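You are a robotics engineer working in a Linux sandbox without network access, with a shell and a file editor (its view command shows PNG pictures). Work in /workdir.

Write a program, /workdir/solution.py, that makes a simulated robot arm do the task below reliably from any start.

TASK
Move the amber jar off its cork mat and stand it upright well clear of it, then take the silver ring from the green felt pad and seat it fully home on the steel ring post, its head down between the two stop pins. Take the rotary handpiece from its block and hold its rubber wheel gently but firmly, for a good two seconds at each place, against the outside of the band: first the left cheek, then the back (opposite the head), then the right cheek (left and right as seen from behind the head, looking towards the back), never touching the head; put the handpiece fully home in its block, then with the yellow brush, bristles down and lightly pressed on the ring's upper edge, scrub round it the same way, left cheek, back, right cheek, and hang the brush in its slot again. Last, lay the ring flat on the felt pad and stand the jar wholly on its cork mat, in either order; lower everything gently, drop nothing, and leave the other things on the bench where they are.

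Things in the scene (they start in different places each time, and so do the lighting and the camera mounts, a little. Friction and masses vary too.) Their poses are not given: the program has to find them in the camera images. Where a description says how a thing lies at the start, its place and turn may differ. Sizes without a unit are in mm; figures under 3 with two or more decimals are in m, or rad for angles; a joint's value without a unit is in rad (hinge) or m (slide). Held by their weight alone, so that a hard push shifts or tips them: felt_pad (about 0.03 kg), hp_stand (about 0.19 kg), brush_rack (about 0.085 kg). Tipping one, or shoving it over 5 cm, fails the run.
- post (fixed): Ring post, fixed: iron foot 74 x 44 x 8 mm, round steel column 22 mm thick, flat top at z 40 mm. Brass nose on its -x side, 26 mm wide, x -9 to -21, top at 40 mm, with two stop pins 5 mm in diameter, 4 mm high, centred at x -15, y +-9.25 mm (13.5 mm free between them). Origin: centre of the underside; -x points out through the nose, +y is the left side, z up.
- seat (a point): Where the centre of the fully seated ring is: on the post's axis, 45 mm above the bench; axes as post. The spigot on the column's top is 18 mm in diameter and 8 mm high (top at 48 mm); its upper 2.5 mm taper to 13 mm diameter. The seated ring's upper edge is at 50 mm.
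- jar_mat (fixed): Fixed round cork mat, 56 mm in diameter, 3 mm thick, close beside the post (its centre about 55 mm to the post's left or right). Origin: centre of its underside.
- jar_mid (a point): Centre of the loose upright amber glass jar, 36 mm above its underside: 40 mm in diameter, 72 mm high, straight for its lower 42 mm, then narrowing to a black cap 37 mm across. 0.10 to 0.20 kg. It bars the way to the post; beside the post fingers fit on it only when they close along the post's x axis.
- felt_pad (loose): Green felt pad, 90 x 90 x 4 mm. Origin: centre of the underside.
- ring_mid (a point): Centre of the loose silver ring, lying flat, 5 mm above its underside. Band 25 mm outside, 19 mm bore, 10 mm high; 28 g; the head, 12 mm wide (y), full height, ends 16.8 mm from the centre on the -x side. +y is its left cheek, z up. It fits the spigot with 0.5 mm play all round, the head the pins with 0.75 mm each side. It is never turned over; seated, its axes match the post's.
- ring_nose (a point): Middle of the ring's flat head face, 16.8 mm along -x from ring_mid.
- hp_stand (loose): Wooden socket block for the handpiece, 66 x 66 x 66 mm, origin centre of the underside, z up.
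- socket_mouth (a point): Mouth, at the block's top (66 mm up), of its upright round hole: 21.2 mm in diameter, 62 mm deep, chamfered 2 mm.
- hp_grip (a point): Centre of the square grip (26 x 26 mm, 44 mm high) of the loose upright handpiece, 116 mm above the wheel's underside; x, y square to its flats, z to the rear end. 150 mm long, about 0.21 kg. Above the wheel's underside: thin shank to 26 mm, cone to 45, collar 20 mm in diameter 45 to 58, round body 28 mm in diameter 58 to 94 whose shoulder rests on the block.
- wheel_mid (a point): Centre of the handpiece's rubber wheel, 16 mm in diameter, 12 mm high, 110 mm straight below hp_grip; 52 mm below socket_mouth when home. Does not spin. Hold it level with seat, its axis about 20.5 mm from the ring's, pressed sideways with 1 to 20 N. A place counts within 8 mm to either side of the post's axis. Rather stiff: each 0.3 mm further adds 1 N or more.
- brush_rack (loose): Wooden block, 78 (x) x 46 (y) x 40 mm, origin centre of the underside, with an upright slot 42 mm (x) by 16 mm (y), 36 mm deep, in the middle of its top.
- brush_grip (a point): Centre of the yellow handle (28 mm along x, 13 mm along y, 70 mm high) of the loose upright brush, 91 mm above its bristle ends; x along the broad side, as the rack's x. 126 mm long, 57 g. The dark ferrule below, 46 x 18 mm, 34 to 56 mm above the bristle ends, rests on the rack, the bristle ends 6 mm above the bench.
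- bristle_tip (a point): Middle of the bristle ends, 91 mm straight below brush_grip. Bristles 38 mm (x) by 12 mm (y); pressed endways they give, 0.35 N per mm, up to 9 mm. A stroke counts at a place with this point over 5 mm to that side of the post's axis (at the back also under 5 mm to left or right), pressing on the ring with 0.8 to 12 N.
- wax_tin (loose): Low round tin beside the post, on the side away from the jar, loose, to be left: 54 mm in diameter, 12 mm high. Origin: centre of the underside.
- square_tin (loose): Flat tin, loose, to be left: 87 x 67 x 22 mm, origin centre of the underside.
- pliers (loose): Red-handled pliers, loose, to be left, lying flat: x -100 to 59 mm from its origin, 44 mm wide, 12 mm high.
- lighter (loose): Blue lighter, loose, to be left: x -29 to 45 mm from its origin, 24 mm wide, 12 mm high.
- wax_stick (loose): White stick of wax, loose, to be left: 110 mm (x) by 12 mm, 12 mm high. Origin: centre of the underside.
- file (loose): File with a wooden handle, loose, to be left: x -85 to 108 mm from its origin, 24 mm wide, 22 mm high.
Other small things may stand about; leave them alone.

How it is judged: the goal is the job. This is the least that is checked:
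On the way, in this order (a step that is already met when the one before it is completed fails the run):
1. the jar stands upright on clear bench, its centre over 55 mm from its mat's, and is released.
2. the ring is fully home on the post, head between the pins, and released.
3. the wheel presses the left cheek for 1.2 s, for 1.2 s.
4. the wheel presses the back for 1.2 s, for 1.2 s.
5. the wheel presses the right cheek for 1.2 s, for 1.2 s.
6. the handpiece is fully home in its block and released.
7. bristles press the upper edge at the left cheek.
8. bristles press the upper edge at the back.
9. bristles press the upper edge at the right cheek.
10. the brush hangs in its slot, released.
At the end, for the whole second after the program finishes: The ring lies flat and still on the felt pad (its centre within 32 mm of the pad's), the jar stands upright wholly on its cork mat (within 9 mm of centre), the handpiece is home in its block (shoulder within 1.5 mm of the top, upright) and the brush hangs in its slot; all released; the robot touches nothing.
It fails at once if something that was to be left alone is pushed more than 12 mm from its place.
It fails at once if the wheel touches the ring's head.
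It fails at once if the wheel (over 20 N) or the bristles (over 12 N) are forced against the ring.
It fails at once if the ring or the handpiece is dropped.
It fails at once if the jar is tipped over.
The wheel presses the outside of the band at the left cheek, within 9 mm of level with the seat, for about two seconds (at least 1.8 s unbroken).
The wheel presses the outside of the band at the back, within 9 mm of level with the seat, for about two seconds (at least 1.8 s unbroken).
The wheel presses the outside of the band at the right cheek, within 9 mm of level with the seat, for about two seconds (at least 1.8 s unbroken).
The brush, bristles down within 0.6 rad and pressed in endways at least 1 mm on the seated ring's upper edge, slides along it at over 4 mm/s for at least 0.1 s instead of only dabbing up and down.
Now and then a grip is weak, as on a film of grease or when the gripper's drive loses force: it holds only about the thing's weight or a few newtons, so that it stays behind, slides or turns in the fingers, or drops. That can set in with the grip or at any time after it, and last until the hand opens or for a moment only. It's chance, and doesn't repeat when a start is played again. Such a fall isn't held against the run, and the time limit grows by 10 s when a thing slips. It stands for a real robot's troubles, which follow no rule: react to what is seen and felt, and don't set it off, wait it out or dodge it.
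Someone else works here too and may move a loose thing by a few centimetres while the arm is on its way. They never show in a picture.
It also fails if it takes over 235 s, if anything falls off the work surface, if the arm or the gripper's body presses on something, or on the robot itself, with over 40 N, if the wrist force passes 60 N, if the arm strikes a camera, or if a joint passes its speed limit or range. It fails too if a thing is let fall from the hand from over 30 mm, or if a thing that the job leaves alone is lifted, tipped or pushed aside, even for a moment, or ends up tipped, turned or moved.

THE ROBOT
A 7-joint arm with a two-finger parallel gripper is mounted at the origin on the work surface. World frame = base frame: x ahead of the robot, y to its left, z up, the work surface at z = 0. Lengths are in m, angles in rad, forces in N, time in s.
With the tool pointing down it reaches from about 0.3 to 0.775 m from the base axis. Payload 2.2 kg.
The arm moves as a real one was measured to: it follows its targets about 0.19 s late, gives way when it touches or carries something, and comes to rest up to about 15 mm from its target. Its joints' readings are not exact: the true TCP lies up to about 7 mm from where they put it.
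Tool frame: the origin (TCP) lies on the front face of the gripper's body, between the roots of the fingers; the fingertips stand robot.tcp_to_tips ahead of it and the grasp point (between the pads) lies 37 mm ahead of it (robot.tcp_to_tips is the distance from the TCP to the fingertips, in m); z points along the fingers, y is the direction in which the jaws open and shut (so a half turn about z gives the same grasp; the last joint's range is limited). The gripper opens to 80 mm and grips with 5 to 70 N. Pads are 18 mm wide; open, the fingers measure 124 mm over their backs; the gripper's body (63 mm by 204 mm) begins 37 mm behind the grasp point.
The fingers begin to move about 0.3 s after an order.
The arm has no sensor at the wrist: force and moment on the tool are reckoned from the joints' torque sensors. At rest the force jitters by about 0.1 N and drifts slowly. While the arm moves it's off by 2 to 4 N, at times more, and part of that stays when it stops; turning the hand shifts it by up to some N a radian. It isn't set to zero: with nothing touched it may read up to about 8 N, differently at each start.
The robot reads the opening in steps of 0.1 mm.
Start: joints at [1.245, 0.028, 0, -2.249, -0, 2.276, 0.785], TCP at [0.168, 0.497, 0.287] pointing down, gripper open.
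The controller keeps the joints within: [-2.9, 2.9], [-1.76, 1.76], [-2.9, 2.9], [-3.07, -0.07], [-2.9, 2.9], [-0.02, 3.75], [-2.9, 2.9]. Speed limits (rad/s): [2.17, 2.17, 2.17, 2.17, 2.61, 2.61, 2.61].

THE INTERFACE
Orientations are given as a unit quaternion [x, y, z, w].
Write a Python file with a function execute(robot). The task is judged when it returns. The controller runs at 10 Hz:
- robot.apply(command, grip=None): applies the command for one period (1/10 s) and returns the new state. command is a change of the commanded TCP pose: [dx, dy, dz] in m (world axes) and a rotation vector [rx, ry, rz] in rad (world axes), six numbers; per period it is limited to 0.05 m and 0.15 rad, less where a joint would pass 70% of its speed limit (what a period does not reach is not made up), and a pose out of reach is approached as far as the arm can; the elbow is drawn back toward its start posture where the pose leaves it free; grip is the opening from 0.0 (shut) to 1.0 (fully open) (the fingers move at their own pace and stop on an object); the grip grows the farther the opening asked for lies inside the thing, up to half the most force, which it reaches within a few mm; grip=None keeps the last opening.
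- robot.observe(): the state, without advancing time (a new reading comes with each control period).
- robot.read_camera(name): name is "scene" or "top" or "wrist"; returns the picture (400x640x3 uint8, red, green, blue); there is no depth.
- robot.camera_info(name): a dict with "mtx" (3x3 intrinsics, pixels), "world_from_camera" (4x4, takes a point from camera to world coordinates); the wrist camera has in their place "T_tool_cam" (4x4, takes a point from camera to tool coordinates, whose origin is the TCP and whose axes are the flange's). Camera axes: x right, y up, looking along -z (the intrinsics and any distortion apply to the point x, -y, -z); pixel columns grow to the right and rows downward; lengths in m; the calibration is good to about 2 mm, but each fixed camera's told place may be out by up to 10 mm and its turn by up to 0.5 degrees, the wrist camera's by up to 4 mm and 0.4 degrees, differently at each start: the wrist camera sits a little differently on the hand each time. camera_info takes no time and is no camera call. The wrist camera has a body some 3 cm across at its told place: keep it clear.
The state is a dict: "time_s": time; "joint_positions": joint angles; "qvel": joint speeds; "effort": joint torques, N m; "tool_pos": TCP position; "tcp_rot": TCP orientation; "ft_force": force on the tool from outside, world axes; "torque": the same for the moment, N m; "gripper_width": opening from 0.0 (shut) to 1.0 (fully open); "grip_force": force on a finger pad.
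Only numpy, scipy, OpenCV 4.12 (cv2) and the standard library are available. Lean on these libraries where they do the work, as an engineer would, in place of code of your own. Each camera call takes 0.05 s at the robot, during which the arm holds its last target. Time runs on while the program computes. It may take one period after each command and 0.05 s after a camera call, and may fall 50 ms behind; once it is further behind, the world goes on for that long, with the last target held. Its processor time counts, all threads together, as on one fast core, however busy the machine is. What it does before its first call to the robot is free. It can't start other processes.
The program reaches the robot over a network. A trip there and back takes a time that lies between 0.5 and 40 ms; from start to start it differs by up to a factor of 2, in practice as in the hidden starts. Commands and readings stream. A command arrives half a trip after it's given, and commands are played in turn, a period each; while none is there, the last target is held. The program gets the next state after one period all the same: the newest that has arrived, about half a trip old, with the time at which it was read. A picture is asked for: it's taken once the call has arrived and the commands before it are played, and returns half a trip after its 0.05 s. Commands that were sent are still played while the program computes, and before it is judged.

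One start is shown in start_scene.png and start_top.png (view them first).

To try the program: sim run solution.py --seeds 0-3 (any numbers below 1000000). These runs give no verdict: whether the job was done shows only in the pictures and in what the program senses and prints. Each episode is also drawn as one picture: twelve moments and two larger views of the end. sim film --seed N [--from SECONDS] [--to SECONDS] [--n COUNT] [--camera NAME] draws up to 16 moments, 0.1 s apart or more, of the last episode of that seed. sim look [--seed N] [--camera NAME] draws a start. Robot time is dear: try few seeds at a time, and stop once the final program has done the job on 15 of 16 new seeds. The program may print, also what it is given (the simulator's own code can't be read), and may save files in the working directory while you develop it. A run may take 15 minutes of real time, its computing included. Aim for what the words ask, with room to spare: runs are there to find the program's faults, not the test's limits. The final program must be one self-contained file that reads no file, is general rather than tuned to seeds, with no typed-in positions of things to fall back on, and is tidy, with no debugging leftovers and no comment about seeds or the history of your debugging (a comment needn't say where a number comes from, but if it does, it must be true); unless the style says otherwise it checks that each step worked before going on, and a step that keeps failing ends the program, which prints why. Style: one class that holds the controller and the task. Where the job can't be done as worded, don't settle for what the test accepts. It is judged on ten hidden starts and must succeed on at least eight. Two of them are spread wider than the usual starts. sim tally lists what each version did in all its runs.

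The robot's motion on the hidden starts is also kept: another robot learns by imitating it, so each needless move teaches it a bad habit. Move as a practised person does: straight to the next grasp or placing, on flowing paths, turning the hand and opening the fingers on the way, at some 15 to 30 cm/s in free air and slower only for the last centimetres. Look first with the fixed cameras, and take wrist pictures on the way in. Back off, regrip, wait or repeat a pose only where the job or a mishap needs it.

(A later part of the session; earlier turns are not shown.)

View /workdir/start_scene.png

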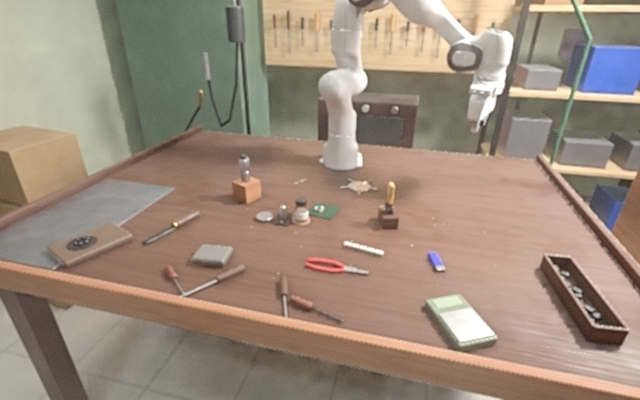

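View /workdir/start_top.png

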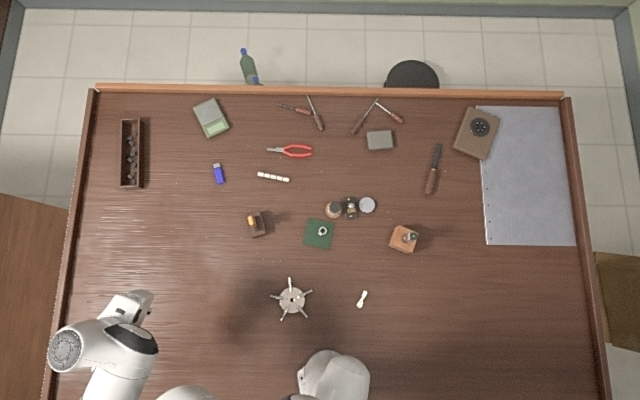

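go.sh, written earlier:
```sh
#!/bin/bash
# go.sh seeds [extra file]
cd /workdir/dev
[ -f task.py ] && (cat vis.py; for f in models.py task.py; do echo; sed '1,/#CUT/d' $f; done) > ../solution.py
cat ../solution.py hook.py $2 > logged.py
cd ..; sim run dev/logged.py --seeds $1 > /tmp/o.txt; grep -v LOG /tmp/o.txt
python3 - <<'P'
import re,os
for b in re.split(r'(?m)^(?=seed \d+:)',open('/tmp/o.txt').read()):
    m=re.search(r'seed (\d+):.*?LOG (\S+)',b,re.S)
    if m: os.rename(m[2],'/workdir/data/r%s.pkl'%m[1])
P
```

```bash
cd /workdir/dev; cat task.py
```

```bash
cd /workdir/dev; cat vis.py models.py; cat go.sh hook.py fits.py steps.py grip.py
```

```text
from models import *
#CUT
# What is carried. Heights are above the thing's own lowest point: where it is gripped, its top, and how deep it
# sits in its holder; `rest` is that lowest point's height above the bench, and `period` the symmetry about z.
THINGS = {
    "jar": SimpleNamespace(model=JAR, at_rest=JAR, holder="mat", grip=0.042, top=0.072, sunk=0.0, rest=0.003,
                           width=0.039, opening=0.062, weight=1.5, period=None),
    "ring": SimpleNamespace(model=RING, at_rest=RING, holder="pad", grip=0.011, top=0.010, sunk=0.008, rest=0.004,
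                            width=0.024, opening=0.042, weight=0.3, period=2 * np.pi),
    "handpiece": SimpleNamespace(model=HANDPIECE, holder="block", holder_model=BLOCK,
                                 at_rest=shape(HANDPIECE_ENDS, prism(circle(15), 94, 137, ""), block_shape(-8)),
                                 grip=0.120, top=0.150, sunk=0.058, rest=0.008,
                                 width=0.026, opening=0.052, weight=2.1, period=np.pi / 2),
    "brush": SimpleNamespace(model=BRUSH, holder="rack", holder_model=RACK, at_rest=shape(BRUSH, rack_shape(-6)),
                             grip=0.098, top=0.126, sunk=0.034, rest=0.006,
                             width=0.013, opening=0.040, weight=0.6, period=np.pi),
}
SEAT = 0.040
WHEEL_DISTANCE = 0.0205
WHEEL_FORCE = 4.2
PRESS_TIME = 2.2
BRISTLE_GIVE = 0.006
SEEN = 0.3
TRIES = 4


# ---------------------------------------------------------------- the fixed cameras

def patch(xs, ys, z):
    return np.stack(np.meshgrid(xs, ys, z), -1).reshape(-1, 3)


def station_colours(side):
    return [(patch([-30, 0, 30], [-16, 16], 8), (-0.3, -0.45, -0.2)),
            (patch([-16], [-4, 4], 40), (0.33, -0.35, 0.24)),
            (patch([-12, 0, 12], -55 * side + np.array([-12, 12]), 12), (0.6, -0.73, -0.35)),
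            (patch([-7, 0, 7], 55 * side + np.array([-7, 7]), 75), (-0.13, -0.6, -0.24))]


# Points on each thing (mm) and how their colour differs from the bench's, in the terms of `bench_contrast`.
COLOURS = {
    "pad": [(np.vstack([patch([-38, 38], [-38, -19, 0, 19, 38], 4), patch([-19, 0, 19], [-38, 38], 4)]),
             (-0.13, -1.1, 0.17))],
    "post, jar left": station_colours(1),
    "post, jar right": station_colours(-1),
    "handpiece": [(patch([-24, 24], [-24, 0, 24], 66), (0.27, 0.02, 0.19)), (patch([-4, 4], [-4, 4], 156), (-0.1, -0.72, 0.05)),
                  (patch([0], [-4, 4], 135), (-0.05, -0.55, -0.15))],
    "brush": [(patch([-6, 0, 6], [0], z), (0.58, -0.05, 0.58)) for z in (105, 118, 130)],
}
CELL = 0.004
BENCH = np.stack(np.meshgrid(np.arange(0.1, 0.9, CELL), np.arange(-0.7, 0.7, CELL), indexing="ij"), -1)


def bench_contrast(image):
    """Log brightness, red-green and green-blue of each pixel, less those of the bench around it."""
    def features(rgb):
        red, green, blue = cv2.split(rgb.astype(np.float32))
        light = (red + green + blue) / 3 + 10
        return cv2.merge([np.log(light), 3 * (red - green) / light, 3 * (green - blue) / light])
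    return features(image) - features(cv2.medianBlur(image, 61))


def plan_view(view, image, height):
    """The image as it falls on the BENCH grid raised to a height."""
    return sample(image, project(view, np.dstack([BENCH, np.full(BENCH.shape[:2], height)])))


def colour_mismatch(view, contrast, colours, yaws):
    """For each yaw and BENCH cell: 0 where the thing's colours are all found, 1 on bare bench."""
    maps = np.zeros((len(yaws), *BENCH.shape[:2]), np.float32)
    for points, colour in colours:
        miss = np.linalg.norm(plan_view(view, contrast, points[0, 2] * MM) - np.float32(colour), axis=2)
        miss = np.minimum(miss / np.float32(np.linalg.norm(colour)), 1)
        for total, yaw in zip(maps, yaws):
            for x, y, _ in np.round(transform(frame((0, 0, 0), yaw), points * MM) / CELL).astype(int):
                total += np.roll(miss, (-x, -y), (0, 1))
    return maps / sum(len(points) for points, _ in colours)


def distance_to_segment(points, start, end):
    along = end - start
    share = np.clip(((points - start) * along).sum(-1) / ((along * along).sum(-1) + 1e-12), 0, 1)
    return np.linalg.norm(points - start - share[..., None] * along, axis=-1)


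# ---------------------------------------------------------------- the arm
# A hand pose is six numbers: the TCP's position, the lean from straight down about world x and y, and the yaw.

PERIOD = 0.1
MAX_OPENING = 0.08
GRASP_DEPTH = 0.037
FLANGE_TO_TCP = 0.066
DOWN = np.diag([1.0, -1.0, -1.0])
UP = np.array([0, 0, 1.0, 0, 0, 0])
LINKS = [(0, 0.333, 0), (0, 0, -1), (0, 0.316, 1), (0.0825, 0, 1), (-0.0825, 0.384, -1), (0, 0, 1), (0.088, 0, 1)]
# A model of the arm's give and joint friction that matches its logged free motion.
HAND_STIFFNESS = np.diag([400.0, 400, 400, 15, 15, 15])
JOINT_STIFFNESS = np.diag([40.0, 30, 50, 25, 35, 25, 10])
JOINT_FRICTION = np.array([0.8, 1.2, 0.53, 0.6, 0.57, 0.71, 0.27])
FREE_SPEED = 0.22
NEAR_SPEED = 0.07
TOUCH_SPEED = 0.02
PICTURE_AGE = 0.055


def tool_frame(hand):
    return frame(hand[:3], rotation=Rotation.from_rotvec([*hand[3:5], 0]).as_matrix() @ frame(0, hand[5])[:3, :3] @ DOWN)


def reachable_yaw(yaw, position):
    """The same direction, or if the last joint cannot reach that the opposite one."""
    middle = np.arctan2(position[1], position[0]) + np.pi / 4
    return middle + wrap(yaw - middle, 2 * np.pi if abs(wrap(yaw - middle)) < 2.75 else np.pi)


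def joint_axes(joints):
    pose, frames = np.eye(4), []
    for (a, d, twist), angle in zip(LINKS, joints):
        flat = 1 - abs(twist)
        pose = pose @ frame((a, 0, 0), rotation=[[1, 0, 0], [0, flat, -twist], [0, twist, flat]]) @ frame((0, 0, d), angle)
        frames.append(pose)
    return np.array(frames)[:, :3, 2], np.array(frames)[:, :3, 3]


def jacobian_at(axes, origins, point):
    return np.c_[np.cross(axes, point - origins), axes].T


class RingPolisher:
    """Controller, perception and task. All poses are in the frame that the arm's own readings span."""

    def __init__(self, robot):
        self.robot = robot
        self.state = robot.observe()
        self.commanded = self.tool
        self.reference = np.r_[self.tool[:3, 3], 0, 0, np.arctan2(self.tool[1, 0], self.tool[0, 0])]
        self.goal, self.delayed, self.expected = (self.reference.copy() for _ in range(3))
        self.strokes = []
        self.last_advance, self.trim, self.feedback = np.zeros(6), np.zeros(6), np.ones(6)
        self.friction, self.last_error = np.zeros(7), np.zeros(6)
        self.push = np.zeros(3)
        self.touching = False
        self.opening = MAX_OPENING
        self.forces, self.trail = [self.state["ft_force"]], [self.state["tool_pos"]]
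        self.rise = 0.0
        self.wrist_mtx = self.mount = self.room = self.bench_shift = None
        self.places, self.checked, self.done = {}, set(), set()
        self.held = self.in_hand = self.gripped = None
        self.to_polish = [np.pi / 2, 0.0, -np.pi / 2]

    # ------------------------------------------------------------ control

    @property
    def tool(self):
        return frame(self.state["tool_pos"], rotation=Rotation.from_quat(self.state["tcp_rot"]).as_matrix())

    @property
    def width(self):
        return self.state["gripper_width"] * MAX_OPENING

    def force(self, readings=1):
        return np.mean(self.forces[-readings:], axis=0)

    def error_from(self, hand):
        turn = Rotation.from_matrix(tool_frame(hand)[:3, :3] @ self.tool[:3, :3].T)
        return np.r_[hand[:3] - self.state["tool_pos"], turn.as_rotvec()]

    def take_state(self, state):
        """Store a reading and advance the pose at which a free arm would be by now."""
        periods = (state["time_s"] - self.state["time_s"]) / PERIOD
        self.delayed += (1 - 0.24 ** periods) * (self.reference - self.delayed)
        self.expected += (1 - 0.39 ** periods) * (self.delayed - self.expected)
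        self.state = state
        self.forces.append(state["ft_force"])
        self.trail.append(state["tool_pos"])

    def step(self):
        """One control period: advance the strokes, and offset the target by what friction and load will cost."""
        advance = np.zeros(6)
        for stroke in self.strokes:
            advance += stroke.pop(0)
        self.strokes = [stroke for stroke in self.strokes if stroke]

        tool, error = self.tool, self.error_from(self.expected) * self.feedback
        axes, origins = joint_axes(self.state["joint_positions"])
        jacobian = jacobian_at(axes, origins, tool[:3, 3])
        flange = jacobian_at(axes, origins, transform(tool, (0, 0, -FLANGE_TO_TCP)))
        moving = self.state["qvel"] * PERIOD
        wanted = moving + np.linalg.pinv(jacobian) @ (advance + 0.5 * error - jacobian @ moving)
        self.friction += (np.sign(wanted) - self.friction) * np.minimum(abs(wanted) / 0.005, 1)
        if not self.touching:
            limit = np.array([2, 2, 2, 8, 8, 8]) * 1e-3
            lag = np.linalg.norm((self.reference - self.expected)[:3])
            self.trim += 0.09 * np.clip(error, -limit, limit) / (1 + (lag / 0.01) ** 2)
        torques = JOINT_FRICTION * self.friction + jacobian[2] * (1.2 + (THINGS[self.held].weight if self.held else 0))
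        if self.held:
            torques += self.push @ jacobian_at(axes, origins, (tool @ self.in_hand)[:3, 3])[:3]
        offset = jacobian @ np.linalg.solve(flange.T @ HAND_STIFFNESS @ flange + JOINT_STIFFNESS, torques)
        offset += self.trim + 0.4 * error + 0.3 * (error - self.last_error) + 0.05 * advance
        offset[:3] += 1.2 * (advance - self.last_advance)[:3]

        target = tool_frame(self.reference + advance)
        shift = target[:3, 3] + offset[:3] - self.commanded[:3, 3]
        turn = (Rotation.from_rotvec(offset[3:]) * Rotation.from_matrix(target[:3, :3] @ self.commanded[:3, :3].T)).as_rotvec()
        shift *= min(1, 0.048 / (np.linalg.norm(shift) + 1e-12))
        turn *= min(1, 0.145 / (np.linalg.norm(turn) + 1e-12))
        self.commanded = frame(self.commanded[:3, 3] + shift,
                               rotation=Rotation.from_rotvec(turn).as_matrix() @ self.commanded[:3, :3])
        self.take_state(self.robot.apply(np.r_[shift, turn], self.opening / MAX_OPENING))
        self.reference, self.last_advance, self.last_error = self.reference + advance, advance, error
        self.watch()

    def watch(self):
        """Raise if the load has left the fingers, or if a moving hand has run into something."""
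        if self.held and self.width < 0.6 * THINGS[self.held].width:
            name, self.held = self.held, None
            self.places[name][:2, 3] = self.trail[max(0, len(self.trail) - 3)][:2]
            raise RuntimeError(f"the {name} slipped out of the fingers")
        if self.strokes and len(self.forces) > 10 and np.linalg.norm(self.force() - np.median(self.forces[-10:], axis=0)) > 12 and not self.touching:
            del self.forces[:-1]
            raise RuntimeError("the hand ran into something")

    def head_for(self, *route, speed=FREE_SPEED):
        """Start a smooth stroke from the present goal through the given hand poses; strokes that overlap add up."""
        route = np.array([self.goal, *route])
        turn = route[-1, 3:] - route[0, 3:]
        swing = np.arctan2(route[-1, 1], route[-1, 0]) - np.arctan2(route[0, 1], route[0, 0])
        length = np.linalg.norm(np.diff(route[:, :3], axis=0), axis=1).sum()
        seconds = max(length / speed, np.sqrt(7 * length), np.linalg.norm(turn) / 0.85, abs(turn[2] - swing), 0.3)
        time = np.linspace(0, 1, int(np.ceil(seconds / PERIOD)) + 1)
        progress = time * time * (3 - 2 * time) * (len(route) - 1)
        path = np.array([np.interp(progress, np.arange(len(route)), column) for column in route.T]).T
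        self.strokes.append(list(np.diff(path, axis=0)))
        self.goal = route[-1]

    def run(self, within=0.0):
        """Play the strokes to their end, or until the reference is that near the goal."""
        while self.strokes and (np.linalg.norm((self.goal - self.reference)[:3]) >= within
                                or np.linalg.norm((self.goal - self.reference)[3:]) >= 6 * within):
            self.step()

    def settle(self, tolerance, periods):
        """Finish the strokes and give the arm up to so many periods to get within the tolerance."""
        self.run()
        for _ in range(periods):
            if np.linalg.norm(self.error_from(self.goal) * [1, 1, 0.7, 0.08, 0.08, 0.04]) < tolerance:
                break
            self.step()

    def halt(self):
        """Drop the strokes and stay where the hand has got to."""
        self.strokes, self.touching, self.feedback = [], False, np.ones(6)
        self.last_advance, self.last_error = np.zeros(6), np.zeros(6)
        for pose in (self.reference, self.delayed, self.expected):
            pose[:3] = self.state["tool_pos"]
        self.goal = self.reference.copy()

    def safe_height(self, start, end):
        """The lowest TCP height at which hand and load pass over everything between two hand poses."""
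        hanging = max(self.robot.tcp_to_tips, self.in_hand[2, 3] if self.held else 0)
        height = hanging + 0.04
        tops = {name: thing.top for name, thing in THINGS.items() if name != self.held}
        for name, top in {**tops, "post": 0.05, "block": 0.066, "rack": 0.04}.items():
            place = self.places[name][:3, 3]
            distance = distance_to_segment(place[:2], start[:2], end[:2])
            if distance < 0.16:
                height = max(height, place[2] + top + 0.02 + (hanging if distance < 0.1 else 0))
        return height

    def rise_for(self, target):
        """Start straight up to the height needed on the way to the target; returns once the hand may move off."""
        free = self.reference[2] + self.rise
        height = max(self.safe_height(self.goal, target), target[2], free + 0.01)
        if self.rise or self.safe_height(self.goal, target) > self.goal[2]:
            clear = max(free, self.safe_height(self.goal, self.goal + 0.3 * (target - self.goal)) - 0.02)
            self.head_for(self.goal + UP * (height - self.goal[2]), speed=0.1 if self.held else FREE_SPEED)
            while self.strokes and self.reference[2] < clear:
                self.step()
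        self.rise = 0.0

    def travel(self, target, opening=None, within=0.008):
        """Arch over to the target, turning and opening the hand on the way; returns shortly before getting there."""
        self.rise_for(target)
        self.opening = opening or self.opening
        extra = max(self.safe_height(self.goal, target) - target[2], 0)
        self.head_for(target + UP * extra)
        if extra:
            while self.strokes:
                left = np.linalg.norm((target - self.reference)[:2])
                if left < 0.03 or (left < 0.15 and self.safe_height(self.reference, target) < target[2] + 0.01):
                    break
< truncated lines 292-474 >
...(carried), position)
        lean = np.cross((frame(0, hand_yaw) @ carried)[:3, 2], (0, 0, 1))[:2]
        hand = np.r_[0, 0, 0, lean * (np.linalg.norm(lean) > 0.055), hand_yaw]
        hand[:3] = position - (tool_frame(hand) @ self.in_hand)[:3, 3]
        return hand

    def move_fingers(self, opening):
        """Returns when the fingers stop, or are opening and well clear."""
        self.opening, widths = opening, [self.width]
        while len(widths) < 20 and widths[-1] < widths[0] + 0.009:
            self.step()
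            widths.append(self.width)
            if len(widths) > 5 and abs(widths[-1] - widths[-2]) < 0.0005:
                break

    def pick(self, name, find):
        """Come in from above with two looks on the way, and grip."""
        thing = THINGS[name]
        hover = thing.top - thing.grip + 0.028
        self.travel(self.grasp_pose(name) + UP * (hover + 0.045), thing.opening, within=0.02)
        if not find(self.look(), True):
            self.head_for(self.goal + UP * 0.08)
            self.run()
            if not find(self.look(), True):
                raise RuntimeError(f"the {name} is not to be seen standing where it should")
        for _ in range(TRIES):
            self.head_for(self.grasp_pose(name) + UP * hover)
            self.run()
            view = self.look()
            if not (find(view, False) or find(view, True)):
                raise RuntimeError(f"the {name} is lost from sight")
            grasp = self.grasp_pose(name)
            if np.linalg.norm((grasp - self.goal)[:2]) < 0.015:
                break
        self.head_for(grasp + UP * (self.goal[2] - grasp[2]))
        self.run(0.006)
        self.head_for(grasp, speed=NEAR_SPEED)
        self.settle(0.0015, 6)
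        self.touching, self.feedback[:2] = True, 0
        self.move_fingers(0.0)
        self.halt()
        if abs(self.width - thing.width) > 0.004:
            raise RuntimeError(f"the fingers did not close properly on the {name}")
        self.held, self.in_hand = name, np.linalg.inv(self.tool) @ self.places[name]
        self.look()
        self.gripped, self.places[name] = self.in_hand, self.tool @ self.in_hand
        self.rise = thing.sunk + 0.008

    def grip_gives_way(self):
        self.look()
        return self.state["grip_force"] < 20 or np.linalg.norm((self.in_hand - self.gripped)[:3, 3]) > 0.008

    def release(self):
        thing = THINGS[self.held]
        self.places[self.held], self.held = self.tool @ self.in_hand, None
        self.move_fingers(thing.opening)
        self.touching = False
        self.rise = thing.top - thing.grip + 0.018

    def set_down(self, target, firmness, mouth=0.0, tolerance=0.004):
        """Lower the held thing to `target()`; returns whether it got there."""
        if abs(self.lower(target(), firmness, mouth)) > tolerance:
            self.look()
        return self.state["tool_pos"][2] - target()[2] < tolerance

    def line_up(self, target, gap, sight):
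        """Come to rest `gap` above `target()`, looking again until the picture asks for no real correction."""
        for _ in range(TRIES):
            self.head_for(target() + UP * gap)
            self.settle(0.003, 6)
            self.touching = False
            if not sight(self.look()):
                raise RuntimeError(f"the place for the {self.held} is not to be seen")
            if np.linalg.norm((target() + UP * gap - self.goal) * [1, 1, 0.5, 0.1, 0.1, 0.03]) < 0.004:
                break
        self.head_for(target() + UP * (gap - 0.004))
        self.settle(0.0012, 5)

    def put_away(self):
        """Slide the held tool home into its holder and let go."""
        name, thing = self.held, THINGS[self.held]
        yaw = yaw_of(self.places[name])

        def sight(view, radius=0.03):
            return self.locate(view, thing.holder, thing.holder_model, thing.rest + thing.sunk, radius, 10 * (radius - 0.03), 0.0007)

        def home(offset=0.0):
            place = self.places[thing.holder]
            position = place[:3, 3] + frame(0, self.goal[5])[:3, :3] @ (offset, 0, thing.rest)
            return self.hand_for(position, yaw + wrap(yaw_of(place) - yaw, np.pi) if name == "brush" else None)

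        if np.linalg.norm((home() - self.goal)[:2]) > 0.03:
            self.travel(home() + UP * (thing.sunk + 0.03))
            sight(self.look(), 0.06)
        for offset in (0, -0.0015, 0.0015, -0.003, 0.003):
            self.line_up(partial(home, offset), thing.sunk + 0.01, sight)
            if self.set_down(partial(home, offset), 4.5, thing.sunk):
                self.release()
                return
        raise RuntimeError(f"the {name} does not go home")

    def work_with(self, name, work):
        """Fetch a tool, do its work and put it back; a grip that gives way is renewed in the holder."""
        thing = THINGS[name]
        for _ in range(TRIES):
            if not self.held:
                self.places[name] = self.places[thing.holder] @ frame((0, 0, thing.rest))
                self.pick(name, partial(self.find_tool, name))
                self.places[thing.holder][:3, 3] = self.places[name][:3, 3] - (0, 0, thing.rest)
            if name not in self.done:
                self.rise_for(self.hand_for(transform(self.places["post"], (0, 0, 0.08))))
                if not self.grip_gives_way() and work():
                    self.done.add(name)
                else:
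                    print(f"The {name} is not held firmly; gripping it anew.")
            self.put_away()
            if name in self.done:
                return
        raise RuntimeError(f"the work with the {name} keeps failing")

    # ------------------------------------------------------------ the job

    def parking_place(self):
        """The nearest patch of clear bench that the jar reaches in a straight line and where it is in nothing's way."""
        mat, post = self.places["mat"][:2, 3], self.places["post"]
        distance = np.linalg.norm(BENCH - mat, axis=2)
        spots = BENCH[(distance > 0.085) & (distance < 0.2) & (abs(np.linalg.norm(BENCH, axis=2) - 0.54) < 0.2)]
        along = post[:2, 0]

        def room_at(points):
            cells = np.clip(np.round((points - self.bench_shift - BENCH[0, 0]) / CELL).astype(int), 0, np.array(BENCH.shape[:2]) - 1)
            return self.room[cells[:, 0], cells[:, 1]]

        heading = (spots - mat) / np.linalg.norm(spots - mat, axis=1, keepdims=True)
        margins = [room_at(spots) - 0.03] + [room_at(spots + side * 0.04 * along) - 0.012 for side in (-1, 1)]
        margins += [room_at(way) - 0.005 for way in np.linspace(mat + 0.075 * heading, spots, 5)]
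        margins += [distance_to_segment(transform(post, (x, 0, 0))[:2], mat, spots) - 0.02 for x in (-0.02, 0.02)]
        pad = self.places["pad"][:2, 3]
        for yaw in (-0.5, 0, 0.5):
            across = frame(0, yaw)[:2, 1] * 0.085
            margins.append(distance_to_segment(spots, pad - across, pad + across) - 0.078)
        for name in ("handpiece", "brush"):
            tall = self.places[name][:2, 3]
            margins.append(np.linalg.norm(spots - tall, axis=1) - 0.115)
        score = np.minimum(np.min(margins, axis=0), 0.03) - 0.12 * np.linalg.norm(spots - mat, axis=1)
        return np.r_[spots[score.argmax()], post[2, 3]]

    def move_jar(self, place, sight):
        """Carry the jar low over the bench to `place()` and stand it there."""
        if not self.held:
            self.pick("jar", self.find_jar)
        target = self.hand_for(place())
        self.head_for(self.goal + UP * (target[2] + 0.028 - self.goal[2]))
        self.run(0.012)
        self.head_for(target + UP * 0.028, speed=0.13)
        self.run(0.003)
        sight(self.look())
        if not self.set_down(lambda: self.hand_for(place()), 4, tolerance=0.007):
            raise RuntimeError("the jar does not come down flat")
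        self.release()

    def park_jar(self):
        self.move_jar(cache(self.parking_place), lambda view: None)

    def return_jar(self):
        def sight_mat(view):
            return self.locate(view, "mat", MAT, 0.003, 0.012, rise=0.001)

        self.move_jar(lambda: transform(self.places["mat"], (0, 0, 0.003)), sight_mat)
        self.head_for(self.goal + UP * 0.075)
        self.run()
        self.rise = 0.0
        view = self.look()
        upright = self.find_jar(view, False)
        sight_mat(behind(view, JAR, self.places["jar"]))
        if not upright or np.linalg.norm((self.places["jar"] - self.places["mat"])[:2, 3]) > 0.0065:
            raise RuntimeError("the jar does not stand wholly on its mat")

    def seat_ring(self):
        def seat():
            return self.hand_for(transform(self.places["post"], (0, 0, SEAT)), yaw_of(self.places["post"]))

        def sight(view, rise=0.0005):
            return self.locate(view, "post", POST, SEAT, 0.012, rise=rise)

        if not self.held:
            self.pick("ring", self.find_ring)
        self.travel(seat() + UP * 0.036, within=0.003)
        sight(self.look(), 0.003)
        self.line_up(seat, 0.015, sight)
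        if not self.set_down(seat, 6, tolerance=0.0025):
            rested = self.goal
            for twist in (0.07, -0.07, 0):
                self.head_for(rested + (0, 0, -0.007, 0, 0, twist), speed=0.01)
                self.settle(0, 2)
            self.halt()
            if self.state["tool_pos"][2] - seat()[2] > 0.004:
                raise RuntimeError("the ring does not go down on the post")
        self.places["post"][2, 3] += np.clip(self.state["tool_pos"][2] - seat()[2], -0.0015, 0.0015)
        self.release()
        self.head_for(self.goal + UP * 0.09)
        self.run(0.05)
        self.rise = 0.0
        found = self.find_ring_on_post(self.look())
        offset = np.linalg.inv(self.places["post"]) @ self.places["ring"]
        if not found or np.linalg.norm(offset[:2, 3]) > 0.0025 or abs(yaw_of(offset)) > 0.11:
            raise RuntimeError("the ring is not home on the post")

    def return_ring(self):
        def middle():
            return self.hand_for(transform(self.places["pad"], (0, 0, 0.004)))

        if not self.held:
            self.pick("ring", self.find_ring)
        self.travel(middle() + UP * 0.05, within=0.015)
        if not self.locate(self.look(), "pad", PAD, 0.004, 0.06, 0.3, 0.002):
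            raise RuntimeError("the pad is not to be seen")
        self.head_for(middle() + UP * 0.012)
        self.run(0.004)
        if not self.set_down(middle, 3.5, tolerance=0.006):
            raise RuntimeError("the ring does not come down flat on the pad")
        self.release()

    def sight_seated_ring(self):
        self.locate(self.look(), "post", POST_WITH_RING, SEAT, 0.012, rise=0.0003)

    def beside_ring(self, angle, distance):
        """Wheel level with the band, the jaws in line with the pressure so that it cannot swing the handpiece."""
        post = self.places["post"]
        position = transform(post, (distance * np.cos(angle), distance * np.sin(angle), SEAT))
        return self.hand_for(position, yaw_of(post) + np.pi / 2 - abs(angle))

    def press(self, angle):
        """Hold the wheel against the band at a steady force; returns whether that lasted."""
        contact = self.beside_ring(angle, WHEEL_DISTANCE)
        outward = self.places["post"][:3, :3] @ (np.cos(angle), np.sin(angle), 0)
        self.head_for(contact, speed=0.015)
        for _ in range(3):
            self.step()
        free, push, lasted = self.force(4), 1.0, 0.0
        self.touching = True
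        for _ in range(50):
            self.push = -push * outward
            self.step()
            felt = (self.force() - free) @ outward
            push = np.clip(push + 0.3 * (WHEEL_FORCE - felt), 0, 12)
            lasted = lasted + PERIOD if felt > 0.55 * WHEEL_FORCE else 0.0
            if lasted >= PRESS_TIME or np.linalg.norm(self.error_from(contact)[:3]) > 0.009:
                break
        self.head_for(self.beside_ring(angle, WHEEL_DISTANCE + 0.004))
        for share in (0.5, 0.2, 0.0):
            self.push = -share * push * outward
            self.step()
        self.touching = False
        return lasted >= PRESS_TIME

    def polish(self):
        """Press the wheel on each place still to be done, swinging round the band in between."""
        clear = WHEEL_DISTANCE + 0.0065
        self.travel(self.beside_ring(self.to_polish[0], clear) + UP * 0.035)
        self.sight_seated_ring()
        self.head_for(self.beside_ring(self.to_polish[0], clear), speed=NEAR_SPEED)
        self.rise = 0.02
        while self.to_polish:
            self.settle(0.003, 4)
            self.sight_seated_ring()
            if not self.press(self.to_polish[0]):
                return False
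            last = self.to_polish.pop(0)
            if self.to_polish:
                self.head_for(*(self.beside_ring(angle, clear) for angle in np.linspace(last, self.to_polish[0], 9)[1:]))
        return True

    def scrub(self):
        """One sweep of the bristles round the ring's upper edge; returns whether they stayed pressed in."""
        def on_edge(angle, height=-BRISTLE_GIVE):
            post = self.places["post"]
            position = transform(post, (0.011 * np.cos(angle), 0.011 * np.sin(angle), SEAT + 0.010 + height))
            return self.hand_for(position, yaw_of(post))

        sweep = np.linspace(1.9, -1.9, 20)
        self.travel(on_edge(sweep[0], 0.03))
        self.sight_seated_ring()
        self.head_for(on_edge(sweep[0], 0.005), speed=NEAR_SPEED)
        self.run()
        self.look()
        self.head_for(on_edge(sweep[0]), speed=0.014)
        self.run()
        self.head_for(*(on_edge(angle) for angle in sweep[1:]), speed=0.014)
        self.run()
        self.look()
        self.rise = 0.025
        return np.linalg.norm(self.error_from(on_edge(sweep[-1]))[:3] * (0.7, 0.7, 1)) < 0.0035

    def recover(self):
        """After a mishap: stop, open an empty hand, and make the next move start upwards."""
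        self.halt()
        self.push = np.zeros(3)
        if not self.held and not self.opening:
            self.move_fingers(max(0.04, self.width + 0.015))
        self.rise = 0.04

    def do_job(self):
        self.survey()
        for stage in (self.park_jar, self.seat_ring, partial(self.work_with, "handpiece", self.polish),
                      partial(self.work_with, "brush", self.scrub), self.return_ring, self.return_jar):
            for tries_left in reversed(range(TRIES)):
                try:
                    stage()
                    break
                except RuntimeError as mishap:
                    if not tries_left:
                        raise
                    print(f"Trying again: {mishap}.")
                    self.recover()


def execute(robot):
    cv2.setNumThreads(1)
    try:
        RingPolisher(robot).do_job()
    except RuntimeError as trouble:
        print(f"Stopped: {trouble}.")
    else:
        print("The job is done.")
```

```text
from functools import cache, partial
from itertools import product
from types import SimpleNamespace

import cv2
import numpy as np
from scipy.spatial import ConvexHull
from scipy.spatial.transform import Rotation

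MM = 1e-3


# ---------------------------------------------------------------- frames

def frame(position, yaw=0.0, rotation=None):
    """4x4 pose from a position and either a yaw or a rotation matrix."""
    pose = np.eye(4)
    c, s = np.cos(yaw), np.sin(yaw)
    pose[:3, :3] = [[c, -s, 0], [s, c, 0], [0, 0, 1]] if rotation is None else rotation
    pose[:3, 3] = position
    return pose


def transform(pose, points):
    return np.asarray(points) @ pose[:3, :3].T + pose[:3, 3]


def yaw_of(pose):
    return np.arctan2(-pose[0, 1], pose[1, 1])


def wrap(angle, period=2 * np.pi):
    return (angle + period / 2) % period - period / 2


# ---------------------------------------------------------------- shapes (sizes in mm)

def rectangle(length, width, x=0.0, y=0.0):
    return np.array([[1, 1], [-1, 1], [-1, -1], [1, -1]]) * [length / 2, width / 2] + [x, y]


def circle(radius, x=0.0, y=0.0, sides=14):
    angles = np.arange(sides) * 2 * np.pi / sides
    return np.c_[x + radius * np.cos(angles), y + radius * np.sin(angles)]


def edge_samples(lines, spacing, yellow=False):
    """Points along (start, step, faces) lines, each with the line's direction and its two faces' normals.

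    The normals are zero on a sharp edge, which shows even when it is not on the silhouette.
    A last number tells whether the edge is the border of a yellow area.
    """
    samples = []
    for start, step, faces in lines:
        length = np.linalg.norm(step)
        count = max(1, round(length / spacing))
        samples += [np.r_[(start + step * (k + 0.5) / count) * MM, step / length, faces, yellow] for k in range(count)]
    return np.reshape(samples, (-1, 13))


def loose_edges(ends, spacing):
    lines = [(start, end - start, np.zeros(6)) for start, end in np.array(ends)]
    return SimpleNamespace(samples=edge_samples(lines, spacing), solids=[], hulls=[])


def prism(outline, low, high, edges="top bottom side", spacing=2.5, hollow=False):
    """Upright convex prism, or hole, with sample points on the named edges."""
    along = np.roll(outline, -1, axis=0) - outline
    normals = np.c_[along[:, 1], -along[:, 0], np.zeros(len(along))]
    normals /= np.linalg.norm(normals, axis=1, keepdims=True)
    lines = []
    for i, (corner, step) in enumerate(zip(outline, along)):
        for name, z in (("top", high), ("bottom", low)):
            if name in edges:
                lines.append((np.r_[corner, z], np.r_[step, 0], np.zeros(6)))
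        if "side" in edges:
            faces = np.r_[normals[i - 1], normals[i]] * (len(outline) > 4)
            lines.append((np.r_[corner, low], np.r_[0, 0, high - low], faces))
    planes = np.vstack([np.c_[normals, (normals[:, :2] * outline).sum(1) * MM],
                        [0, 0, 1, high * MM], [0, 0, -1, -low * MM]])
    corners = np.vstack([np.c_[outline, np.full(len(outline), z)] for z in (low, high)]) * MM
    return SimpleNamespace(samples=edge_samples(lines, spacing), solids=[] if hollow else [planes],
                           hulls=[] if hollow else [corners])


def bevelled_box(length, width, low, high, bevel, spacing=2.0, yellow=False):
    """Box with bevelled edges, of which the silhouette shows, and unless it is yellow the upper ends of its four sides."""
    half = np.array([length, width, high - low]) / 2
    corners = np.array([(half - bevel + bevel * axis) * signs for signs in product((-1, 1), repeat=3)
                        for axis in np.eye(3)]) + (0, 0, (low + high) / 2)
    hull, lines = ConvexHull(corners), []
    for face, neighbours in enumerate(hull.neighbors):
        for k, other in enumerate(neighbours):
            normals = hull.equations[[face, other], :3]
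            if face < other and normals[0] @ normals[1] < 0.999:
                start, end = corners[np.delete(hull.simplices[face], k)]
                sharp = not yellow and np.allclose([start[2], end[2]], high - bevel)
                lines.append((start, end - start, normals.ravel() * (not sharp)))
    planes = np.unique(hull.equations.round(6), axis=0) * [1, 1, 1, -MM]
    return SimpleNamespace(samples=edge_samples(lines, spacing, yellow), solids=[planes], hulls=[corners * MM])


def shape(*parts):
    return SimpleNamespace(samples=np.vstack([p.samples for p in parts]),
                           solids=[s for p in parts for s in p.solids],
                           hulls=[h for p in parts for h in p.hulls])


def moved_solids(solids, pose):
    turned = [planes[:, :3] @ pose[:3, :3].T for planes in solids]
    return [np.c_[normals, planes[:, 3] + normals @ pose[:3, 3]] for normals, planes in zip(turned, solids)]


# ---------------------------------------------------------------- pictures

def project(view, points):
    local = (points - view.pose[:3, 3]) @ view.pose[:3, :3]
    depth = np.maximum(-local[..., 2:], 1e-3)
    return local[..., :2] / depth * [view.mtx[0, 0], -view.mtx[1, 1]] + view.mtx[:2, 2]


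def sample(image, pixels):
    return cv2.remap(image, pixels.astype(np.float32), None, cv2.INTER_LINEAR, borderMode=cv2.BORDER_REPLICATE)


EDGE_CHANNELS = np.float32([[0.3, 0.59, 0.11], [4, -4, 0], [0, 4, -4]])


def make_view(image, mtx, pose):
    """A picture with its camera, as brightness and two colour differences, and a mask of hidden pixels."""
    channels = cv2.GaussianBlur(cv2.transform(image.astype(np.float32), EDGE_CHANNELS), (5, 5), 0.9)
    hidden = np.ones(image.shape[:2], np.uint8)
    hidden[4:-4, 4:-4] = 0
    return SimpleNamespace(image=image, channels=channels, mtx=mtx, pose=pose, hidden=hidden, solids=[])


def behind(view, model, pose):
    """The view with everything that lies behind the model masked out."""
    hidden = view.hidden.copy()
    for corners in model.hulls:
        hull = cv2.convexHull(project(view, transform(pose, corners)).round().astype(np.int32))
        cv2.fillConvexPoly(hidden, hull, 1)
        cv2.polylines(hidden, [hull], True, 1, 7)
    return SimpleNamespace(**{**vars(view), "hidden": hidden})


def screened(view, model, pose):
    """The view with the model standing in it, hiding only what really is farther away."""
    return SimpleNamespace(**{**vars(view), "solids": view.solids + moved_solids(model.solids, pose)})


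def visible_edges(view, model, pose):
    """The model's edge samples that neither it nor the view's solids hide."""
    eye = transform(np.linalg.inv(pose), view.pose[:3, 3])
    rows = model.samples
    sight = eye - rows[:, :3]
    rows = rows[(sight * rows[:, 6:9]).sum(1) * (sight * rows[:, 9:12]).sum(1) <= 0]
    for planes in model.solids + moved_solids(view.solids, np.linalg.inv(pose)):
        room = planes[:, 3] - 0.15 * MM - rows[:, :3] @ planes[:, :3].T
        rate = (eye - rows[:, :3]) @ planes[:, :3].T + 1e-12
        enters = np.where(rate < 0, room / rate, 0).max(1)
        leaves = np.where(rate > 0, room / rate, 1).min(1)
        rows = rows[np.maximum(enters, 0) > leaves]
    return rows


def edge_pixels(view, pose, rows):
    """Where edge samples fall in the picture, and their normals there, outward on a silhouette."""
    points = rows[:, :3]
    pixels, along, outside = project(view, transform(
        pose, [points, points + rows[:, 3:6] * MM, points + (rows[:, 6:9] + rows[:, 9:12]) * MM]))
    normals = (along - pixels)[:, ::-1] * [1, -1]
    signs = np.where((normals * (outside - pixels)).sum(1) < 0, -1, 1)
    return pixels, normals * (signs / (np.linalg.norm(normals, axis=1) + 1e-9))[:, None]


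def nudge(pose, change, pivot):
    """The pose shifted along its own axes and turned about a point of its own."""
    turn = cv2.Rodrigues(np.array(change[3:], float))[0]
    return pose @ frame(change[:3] + pivot - turn @ pivot, rotation=turn)


def find_edges(view, pixels, normals, is_yellow, reach):
    """Distance along each normal to the likeliest edge in the picture, and how clear that edge is (0 to 1)."""
    steps = np.arange(-reach - 2, reach + 3)
    line = pixels[:, None] + steps[:, None] * normals[:, None]
    aside = normals[:, None, ::-1] * [1.5, -1.5]
    left, centre, right = (sample(view.channels, line + k * aside) for k in (-1, 0, 1))
    profile = (left + centre + right) / 3
    across = (profile[:, 2:] - profile[:, :-2]) / 2
    slope = np.sqrt(np.maximum((across ** 2 - ((left - right)[:, 1:-1] / 2) ** 2).sum(2), 0))
    slope = np.where(is_yellow[:, None], np.maximum(-across[..., 2] - 8, 0), slope)
    before, middle, after = slope[:, :-2], slope[:, 1:-1], slope[:, 2:]
    power = middle ** 2
    clarity = ((middle >= before) & (middle > after)) * (power / (power + 4 ** 2) + power / (power + 10 ** 2)) / 2
    best = (np.arange(len(pixels)), (clarity * middle ** 0.3 * np.exp(-0.5 * (steps[2:-2] / reach) ** 2)).argmax(1))
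    fraction = 0.5 * (after - before)[best] / np.maximum((2 * middle - before - after)[best], 1e-6)
    return steps[2:-2][best[1]] + np.clip(fraction, -0.5, 0.5), clarity[best]


def fit(view, model, pose, spread, pivot=(0, 0, 0), reaches=(6, 4, 2, 2)):
    """Lay the model's edges on the picture's, starting from a pose known to within `spread`.

    Returns the pose and the share of the edges in sight that the picture confirms.
    """
    pivot, spread, change = np.array(pivot, float), np.array(spread, float), np.zeros(6)
    edges = visible_edges(view, model, pose)
    for reach in reaches:
        current = nudge(pose, change * spread, pivot)
        pixels, normals = edge_pixels(view, current, edges)
        seen = sample(view.hidden, pixels[None])[0] == 0 if len(edges) else np.zeros(0, bool)
        if seen.sum() < max(12, 0.3 * len(edges)):
            return pose, 0.0
        pixels, normals, points, is_yellow = pixels[seen], normals[seen], edges[seen, :3], edges[seen, 12]
        offsets, clarity = find_edges(view, pixels, normals, is_yellow > 0, reach)
        shifts = ((project(view, transform(current, points + 1e-5 * np.eye(3)[:, None])) - pixels) * normals).sum(2).T / 1e-5
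        jacobian = np.c_[shifts, np.cross(points - pivot, shifts)] * spread
        misses, trust = offsets, 1 + 2 * is_yellow
        for scale in np.geomspace(reach, reach / 3.5, 4):
            weighted = jacobian.T * (0.5 * trust * clarity / (1 + (misses / scale / trust) ** 2) ** 2)
            step = np.linalg.solve(weighted @ jacobian + np.eye(6), weighted @ offsets - change)
            misses = offsets - jacobian @ step
        change += step
    return nudge(pose, change * spread, pivot), float(np.average(clarity * np.exp(-0.5 * misses ** 2), weights=trust))


def likeliest(view, model, poses, shifts, count):
    """Of all the poses, each moved by each of the shifts, the few whose edges best line up with the picture's."""
    small = cv2.pyrDown(view.channels)
    dx, dy = (cv2.Sobel(small, cv2.CV_32F, *order, scale=1 / 16) for order in ((1, 0), (0, 1)))
    xx, yy, xy = (cv2.transform(term, np.ones((1, 3), np.float32)) for term in (dx * dx, dy * dy, dx * dy))
    field = np.dstack([xx - yy, 2 * xy]) / (xx + yy + 5.0 ** 2)[..., None]
    field[view.hidden[::2, ::2] > 0] = 0
    field = cv2.GaussianBlur(field, (5, 5), 0.7)
    camera = (view.mtx @ (view.pose[:3, :3] * [1, -1, -1]).T * [[0.5], [0.5], [1]]).astype(np.float32)
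    moved = camera @ shifts.T.astype(np.float32)
    candidates = []
    for pose in poses:
        edges = visible_edges(view, model, pose)
        edges = edges[::len(edges) // 110 + 1]
        nx, ny = edge_pixels(view, pose, edges)[1].T
        placed = camera @ (transform(pose, edges[:, :3]) - view.pose[:3, 3]).T.astype(np.float32)
        u, v, w = moved[:, :, None] + placed[:, None]
        expected = np.c_[nx * nx - ny * ny, 2 * nx * ny] * (1 + 2 * edges[:, 12:]) / len(edges)
        scores = cv2.remap(field, u / w, v / w, cv2.INTER_NEAREST).reshape(len(shifts), -1) @ np.float32(expected.ravel())
        for _ in range(3):
            best = scores.argmax()
            candidates.append((scores[best], frame(shifts[best]) @ pose))
            scores[np.linalg.norm(shifts - shifts[best], axis=1) < 0.004] = -1
    return [pose for _, pose in sorted(candidates, key=lambda c: -c[0])[:count]]


def best_of(results):
    return max(results, key=lambda result: result[1])


def search(view, model, pose, radius, turns, spread, pivot):
    """Fit a model that may stand anywhere within `radius` of the pose, turned by any of `turns`."""
    stride = 3.5 * np.linalg.norm(transform(pose, model.samples[:, :3].mean(0)) - view.pose[:3, 3]) / view.mtx[0, 0]
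    ticks = np.arange(-int(radius / stride), int(radius / stride) + 1) * stride
    shifts = np.stack(np.meshgrid(ticks, ticks, [0.0]), -1).reshape(-1, 3)
    poses = [frame(pose[:3, 3], turn) @ frame(0, rotation=pose[:3, :3]) for turn in turns]
    starts = likeliest(view, model, poses, shifts[np.linalg.norm(shifts, axis=1) <= radius], 3)
    return best_of(fit(view, model, start, spread, pivot) for start in starts)
from vis import *
#CUT

def finger_edges(opening):
    """Straight edges of the two fingertips that face the wrist camera, in the tool frame."""
    lines = [((9.4, 2, 39.9), (9.4, 8, 39.9)), ((9.4, 9.7, 40.5), (9.4, 13.3, 40.5)),
             ((8.6, 9.2, 39), (8.75, 9.2, 27.8)), ((9.35, 13.9, 39), (9.45, 13.9, 27.8)),
             ((8.2, 7.7, 25.8), (-8.2, 7.7, 25.8)), ((-8.3, 1.5, 26.2), (-8.3, 7.2, 26.2))]
    right = np.array(lines) + [0, opening / MM / 2, 0]
    return loose_edges([*right, *(right * [1, -1, 1])], spacing=0.8)


def hand_shape(opening):
    """Rough solid of the fingers and the palm in the tool frame, for masking what they hide."""
    parts = [prism(rectangle(25, 200), -1, 0, "")]
    for side in (1, -1):
        for width, near, far, low, high in ((18, 0.8, 14, 26, 40), (9, 0.8, 14, 40, 46), (20, 8, 27, 0, 26)):
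            parts.append(prism(rectangle(width, far - near, 0, side * (opening / MM + near + far) / 2), low, high, ""))
    return shape(*parts)


def ring_shape(base=0.0):
    outer, inner = circle(12.5, sides=16), circle(9.5, sides=16)
    wall = [prism(np.array([inner[i - 1], outer[i - 1], outer[i], inner[i]]), base, base + 10, "") for i in range(16)]
    parts = shape(prism(outer, base, base + 10, spacing=1.6, hollow=True),
                  prism(inner, base, base + 10, "top bottom", spacing=1.6, hollow=True),
                  prism(rectangle(6.8, 12, -13.4), base, base + 10, spacing=0.7), *wall)
    x, y = parts.samples[:, :2].T / MM
    parts.samples = parts.samples[(x < -13) | (x > -9.8) | (abs(y) > 6.1) | ((abs(y) > 5.9) & (x < -11.2))]
    return parts


def block_shape(base=0.0):
    return shape(prism(rectangle(65.8, 65.8), base, base + 66, spacing=4),
                 prism(circle(10.6), base + 4, base + 64, "top", hollow=True))


def rack_shape(base=0.0):
    return shape(bevelled_box(78, 46, base, base + 40, 0.4, spacing=4),
                 prism(rectangle(42, 16), base + 4, base + 40, "top", spacing=1.5, hollow=True))


RING = ring_shape()
PAD = prism(rectangle(90, 90), 0, 4, "top bottom", spacing=4)
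POST = shape(prism(rectangle(74, 44), 0, 7.3, "top"), prism(circle(11), 8, 40, "top"),
             prism(circle(9), 40, 45.5, "top"), prism(circle(6.5), 45.5, 48, ""),
             prism(rectangle(12, 26, -15), 28, 39.8, "top", spacing=1.2),
             *(prism(circle(2.5, -15, y, 12), 40, 44, "top bottom") for y in (-9.25, 9.25)),
             *(prism(circle(4.2, x), 8, 10, "top") for x in (-29, 29)))
POST_WITH_RING = shape(POST, ring_shape(40))
MAT = prism(circle(28, sides=28), 0, 3, "top")
JAR = shape(prism(circle(20), 3, 42, "bottom side"), prism(circle(18.5), 58, 72))
BLOCK = block_shape()
HANDPIECE_ENDS = shape(prism(circle(8), 0, 12, spacing=1.2), prism(circle(10), 45, 58, ""),
                       prism(circle(14), 58, 94, spacing=2), prism(circle(11), 138, 146, spacing=1.2),
                       prism(circle(4), 146, 150, "top", spacing=0.8))
HANDPIECE = shape(HANDPIECE_ENDS, bevelled_box(26, 26, 94, 138, 2.5, spacing=1.5))
RACK = rack_shape()
BRUSH = shape(prism(rectangle(38, 12), 11, 34, "bottom", spacing=1.5), bevelled_box(46, 18, 34, 50.5, 1.3, spacing=1.5),
              prism(rectangle(26, 12.5), 56, 66, "bottom", spacing=1.5),
              bevelled_box(28, 12.75, 64.5, 126, 3.3, spacing=1.5, yellow=True),
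              loose_edges([((x, -4, 125.3), (x, 4, 125.3)) for x in (-12.7, 12.7)], spacing=0.6))
#!/bin/bash
# go.sh seeds [extra file]
cd /workdir/dev
[ -f task.py ] && (cat vis.py; for f in models.py task.py; do echo; sed '1,/#CUT/d' $f; done) > ../solution.py
python3 lint.py || exit 1
cat ../solution.py hook.py $2 > logged.py
cd ..; sim run dev/logged.py --seeds $1 > /tmp/o.txt; grep -v LOG /tmp/o.txt
python3 - <<'P'
import re,os
for b in re.split(r'(?m)^(?=seed \d+:)',open('/tmp/o.txt').read()):
    m=re.search(r'seed (\d+):.*?LOG (\S+)',b,re.S)
    if m: os.rename(m[2],'/workdir/data/r%s.pkl'%m[1])
P

# ---- dev logging
import pickle as _pk, traceback as _tb
_L=dict(steps=[],pics=[],fits=[]);_S={}
class _Proxy:
    def __init__(s,r): s.r=r; s.tcp_to_tips=r.tcp_to_tips; s.observe=r.observe; s.camera_info=r.camera_info
    def apply(s,c,g=None):
        o=_S['o']
        if 'tamper' in globals(): g=tamper(o,g)
        st=s.r.apply(c,g); _L['steps'].append((st,o.reference.copy(),o.expected.copy(),np.array(c),g,o.held,o.push.copy(),o.touching)); return st
    def read_camera(s,n):
        im=s.r.read_camera(n); _L['pics'].append((n,im,s.r.observe(),s.r.camera_info(n))); return im
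_fit,_search,_print=fit,search,print;_depth=[0]
def print(*a): _print('[%.1f]'%_S['o'].state['time_s'],*a)
def _name(m):
    for k,v in globals().items():
        if v is m or (k.isupper() and hasattr(v,'samples') and np.array_equal(v.samples,m.samples)): return k
    for k,v in THINGS.items():
        if v.at_rest is m: return 'rest:'+k
def _rec(kind,view,model,p0,r):
    if _name(model): _L['fits'].append(dict(kind=kind,name=_name(model),pic=[i for i,p in enumerate(_L['pics']) if p[1] is view.image][0],cam=view.pose,mtx=view.mtx,hidden=view.hidden,start=p0,pose=r[0],q=r[1],held=_S['o'].held,mount=getattr(_S['o'],'mount',None)))
def fit(view,model,pose,*a,**k):
    r=_fit(view,model,pose,*a,**k)
    if not _depth[0]: _rec('fit',view,model,pose,r)
    return r
def search(view,model,pose,*a,**k):
    _depth[0]+=1; r=_search(view,model,pose,*a,**k); _depth[0]-=1; _rec('search',view,model,pose,r); return r
_ts=RingPolisher.take_state
def _t(self,st):
    _ts(self,st)
    if _L['steps'] and _L['steps'][-1][0] is st: _L['steps'][-1][2][:]=self.expected
RingPolisher.take_state=_t
_lo=RingPolisher.lower
def _l(self,*a,**k):
    r=_lo(self,*a,**k);_S.setdefault('n',[]).append('%s@%.0f %+.1f'%(self.held[:4],self.state['time_s'],r*1e3));return r
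RingPolisher.lower=_l
_init=RingPolisher.__init__
def _i(self,r): _S['o']=self; _init(self,r)
RingPolisher.__init__=_i
_exec=execute
def execute(robot):
    np.set_printoptions(precision=4,suppress=True,linewidth=200)
    try: _exec(_Proxy(robot))
    except Exception: _print(_tb.format_exc())
    finally:
        n='/workdir/data/run_%d.pkl'%int(abs(robot.camera_info('top')['world_from_camera'][0][3])*1e7)
        _print(*_S.get('n',[]),sep=' | '); _pk.dump(_L,open(n,'wb')); _print('LOG',n)
import sys; sys.path.insert(0,'/workdir')
from dbg import *; import solution as V
L=load('r'+sys.argv[1]);t0,t1=(map(float,sys.argv[2:4]) if len(sys.argv)>2 else (0,999));ims=[];np.set_printoptions(precision=1)
B={}
for f in L['fits']:
    k=f['pic'],f['name']
    if k not in B or f['q']>B[k]['q']+.02: B[k]=f
for f in B.values():
    _,im,s,_=L['pics'][f['pic']];t=s['time_s']
    if not t0<=t<=t1: continue
    n=f['name'];m=V.THINGS[n[5:]].at_rest if ':' in n else getattr(V,n);v=V.make_view(im,f['mtx'],f['cam']);v.hidden=f['hidden'];P=f['pose']
    h=''
    if f['held'] and f['held'].upper()==n:
        H=V.frame(0,rotation=V.DOWN)@f['mount']@np.linalg.inv(f['cam'])@P;h='HAND %s %s'%(H[:3,3]*1e3,np.degrees(cv2.Rodrigues(H[:3,:3])[0].ravel()))
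    print('%.1f %-6s %-15s q%.2f'%(t,f['kind'],n,f['q']),P[:3,3]*1e3,'%.1f'%np.degrees(V.yaw_of(P)),'d',(P-f['start'])[:3,3]*1e3,h)
    o=overlay(V,v,[(m,P)],300,40);cv2.putText(o,'%.1f %s %s %.2f'%(t,f['kind'][0],n,f['q']),(3,14),0,.5,(255,255,0),1);ims.append(o)
mont(ims[:56],7 if len(ims)>20 else 5,'/tmp/a.png')
import sys; sys.path.insert(0,'/workdir')
from u import *; import solution as V
from scipy.spatial.transform import Rotation as R
L=load('r'+sys.argv[1]);a=list(map(float,sys.argv[2:]));np.set_printoptions(precision=1,floatmode='fixed',sign=' ')
for t0,t1 in zip(a[::2],a[1::2]):
  for s,ref,ex,c,g,held,push,tc in L['steps']:
    if t0<=s['time_s']<=t1: print('%.1f'%s['time_s'],s['tool_pos']*1e3,'e',(ex[:3]-s['tool_pos'])*1e3,np.degrees((R.from_matrix(V.tool_frame(ex)[:3,:3])*R.from_quat(s['tcp_rot']).inv()).as_rotvec()),'F',s['ft_force'],'w%.1f g%.0f'%(s['gripper_width']*80,s['grip_force']),'p%.1f'%np.linalg.norm(push),'T'*tc)
  print()
import sys
from u import *
for r in sys.argv[1:]:
    S=load('r'+r)['steps'];last=None;o=''
    for s,ref,ex,c,g,held,push,tc in S:
        k=(held,round(s['grip_force']/3),round(s['gripper_width']*80))
        if held and k!=last: o+=' | %.1f %s g%.1f w%.1f'%(s['time_s'],held[:4],s['grip_force'],s['gripper_width']*80)
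        last=k
    print(r,o)
```

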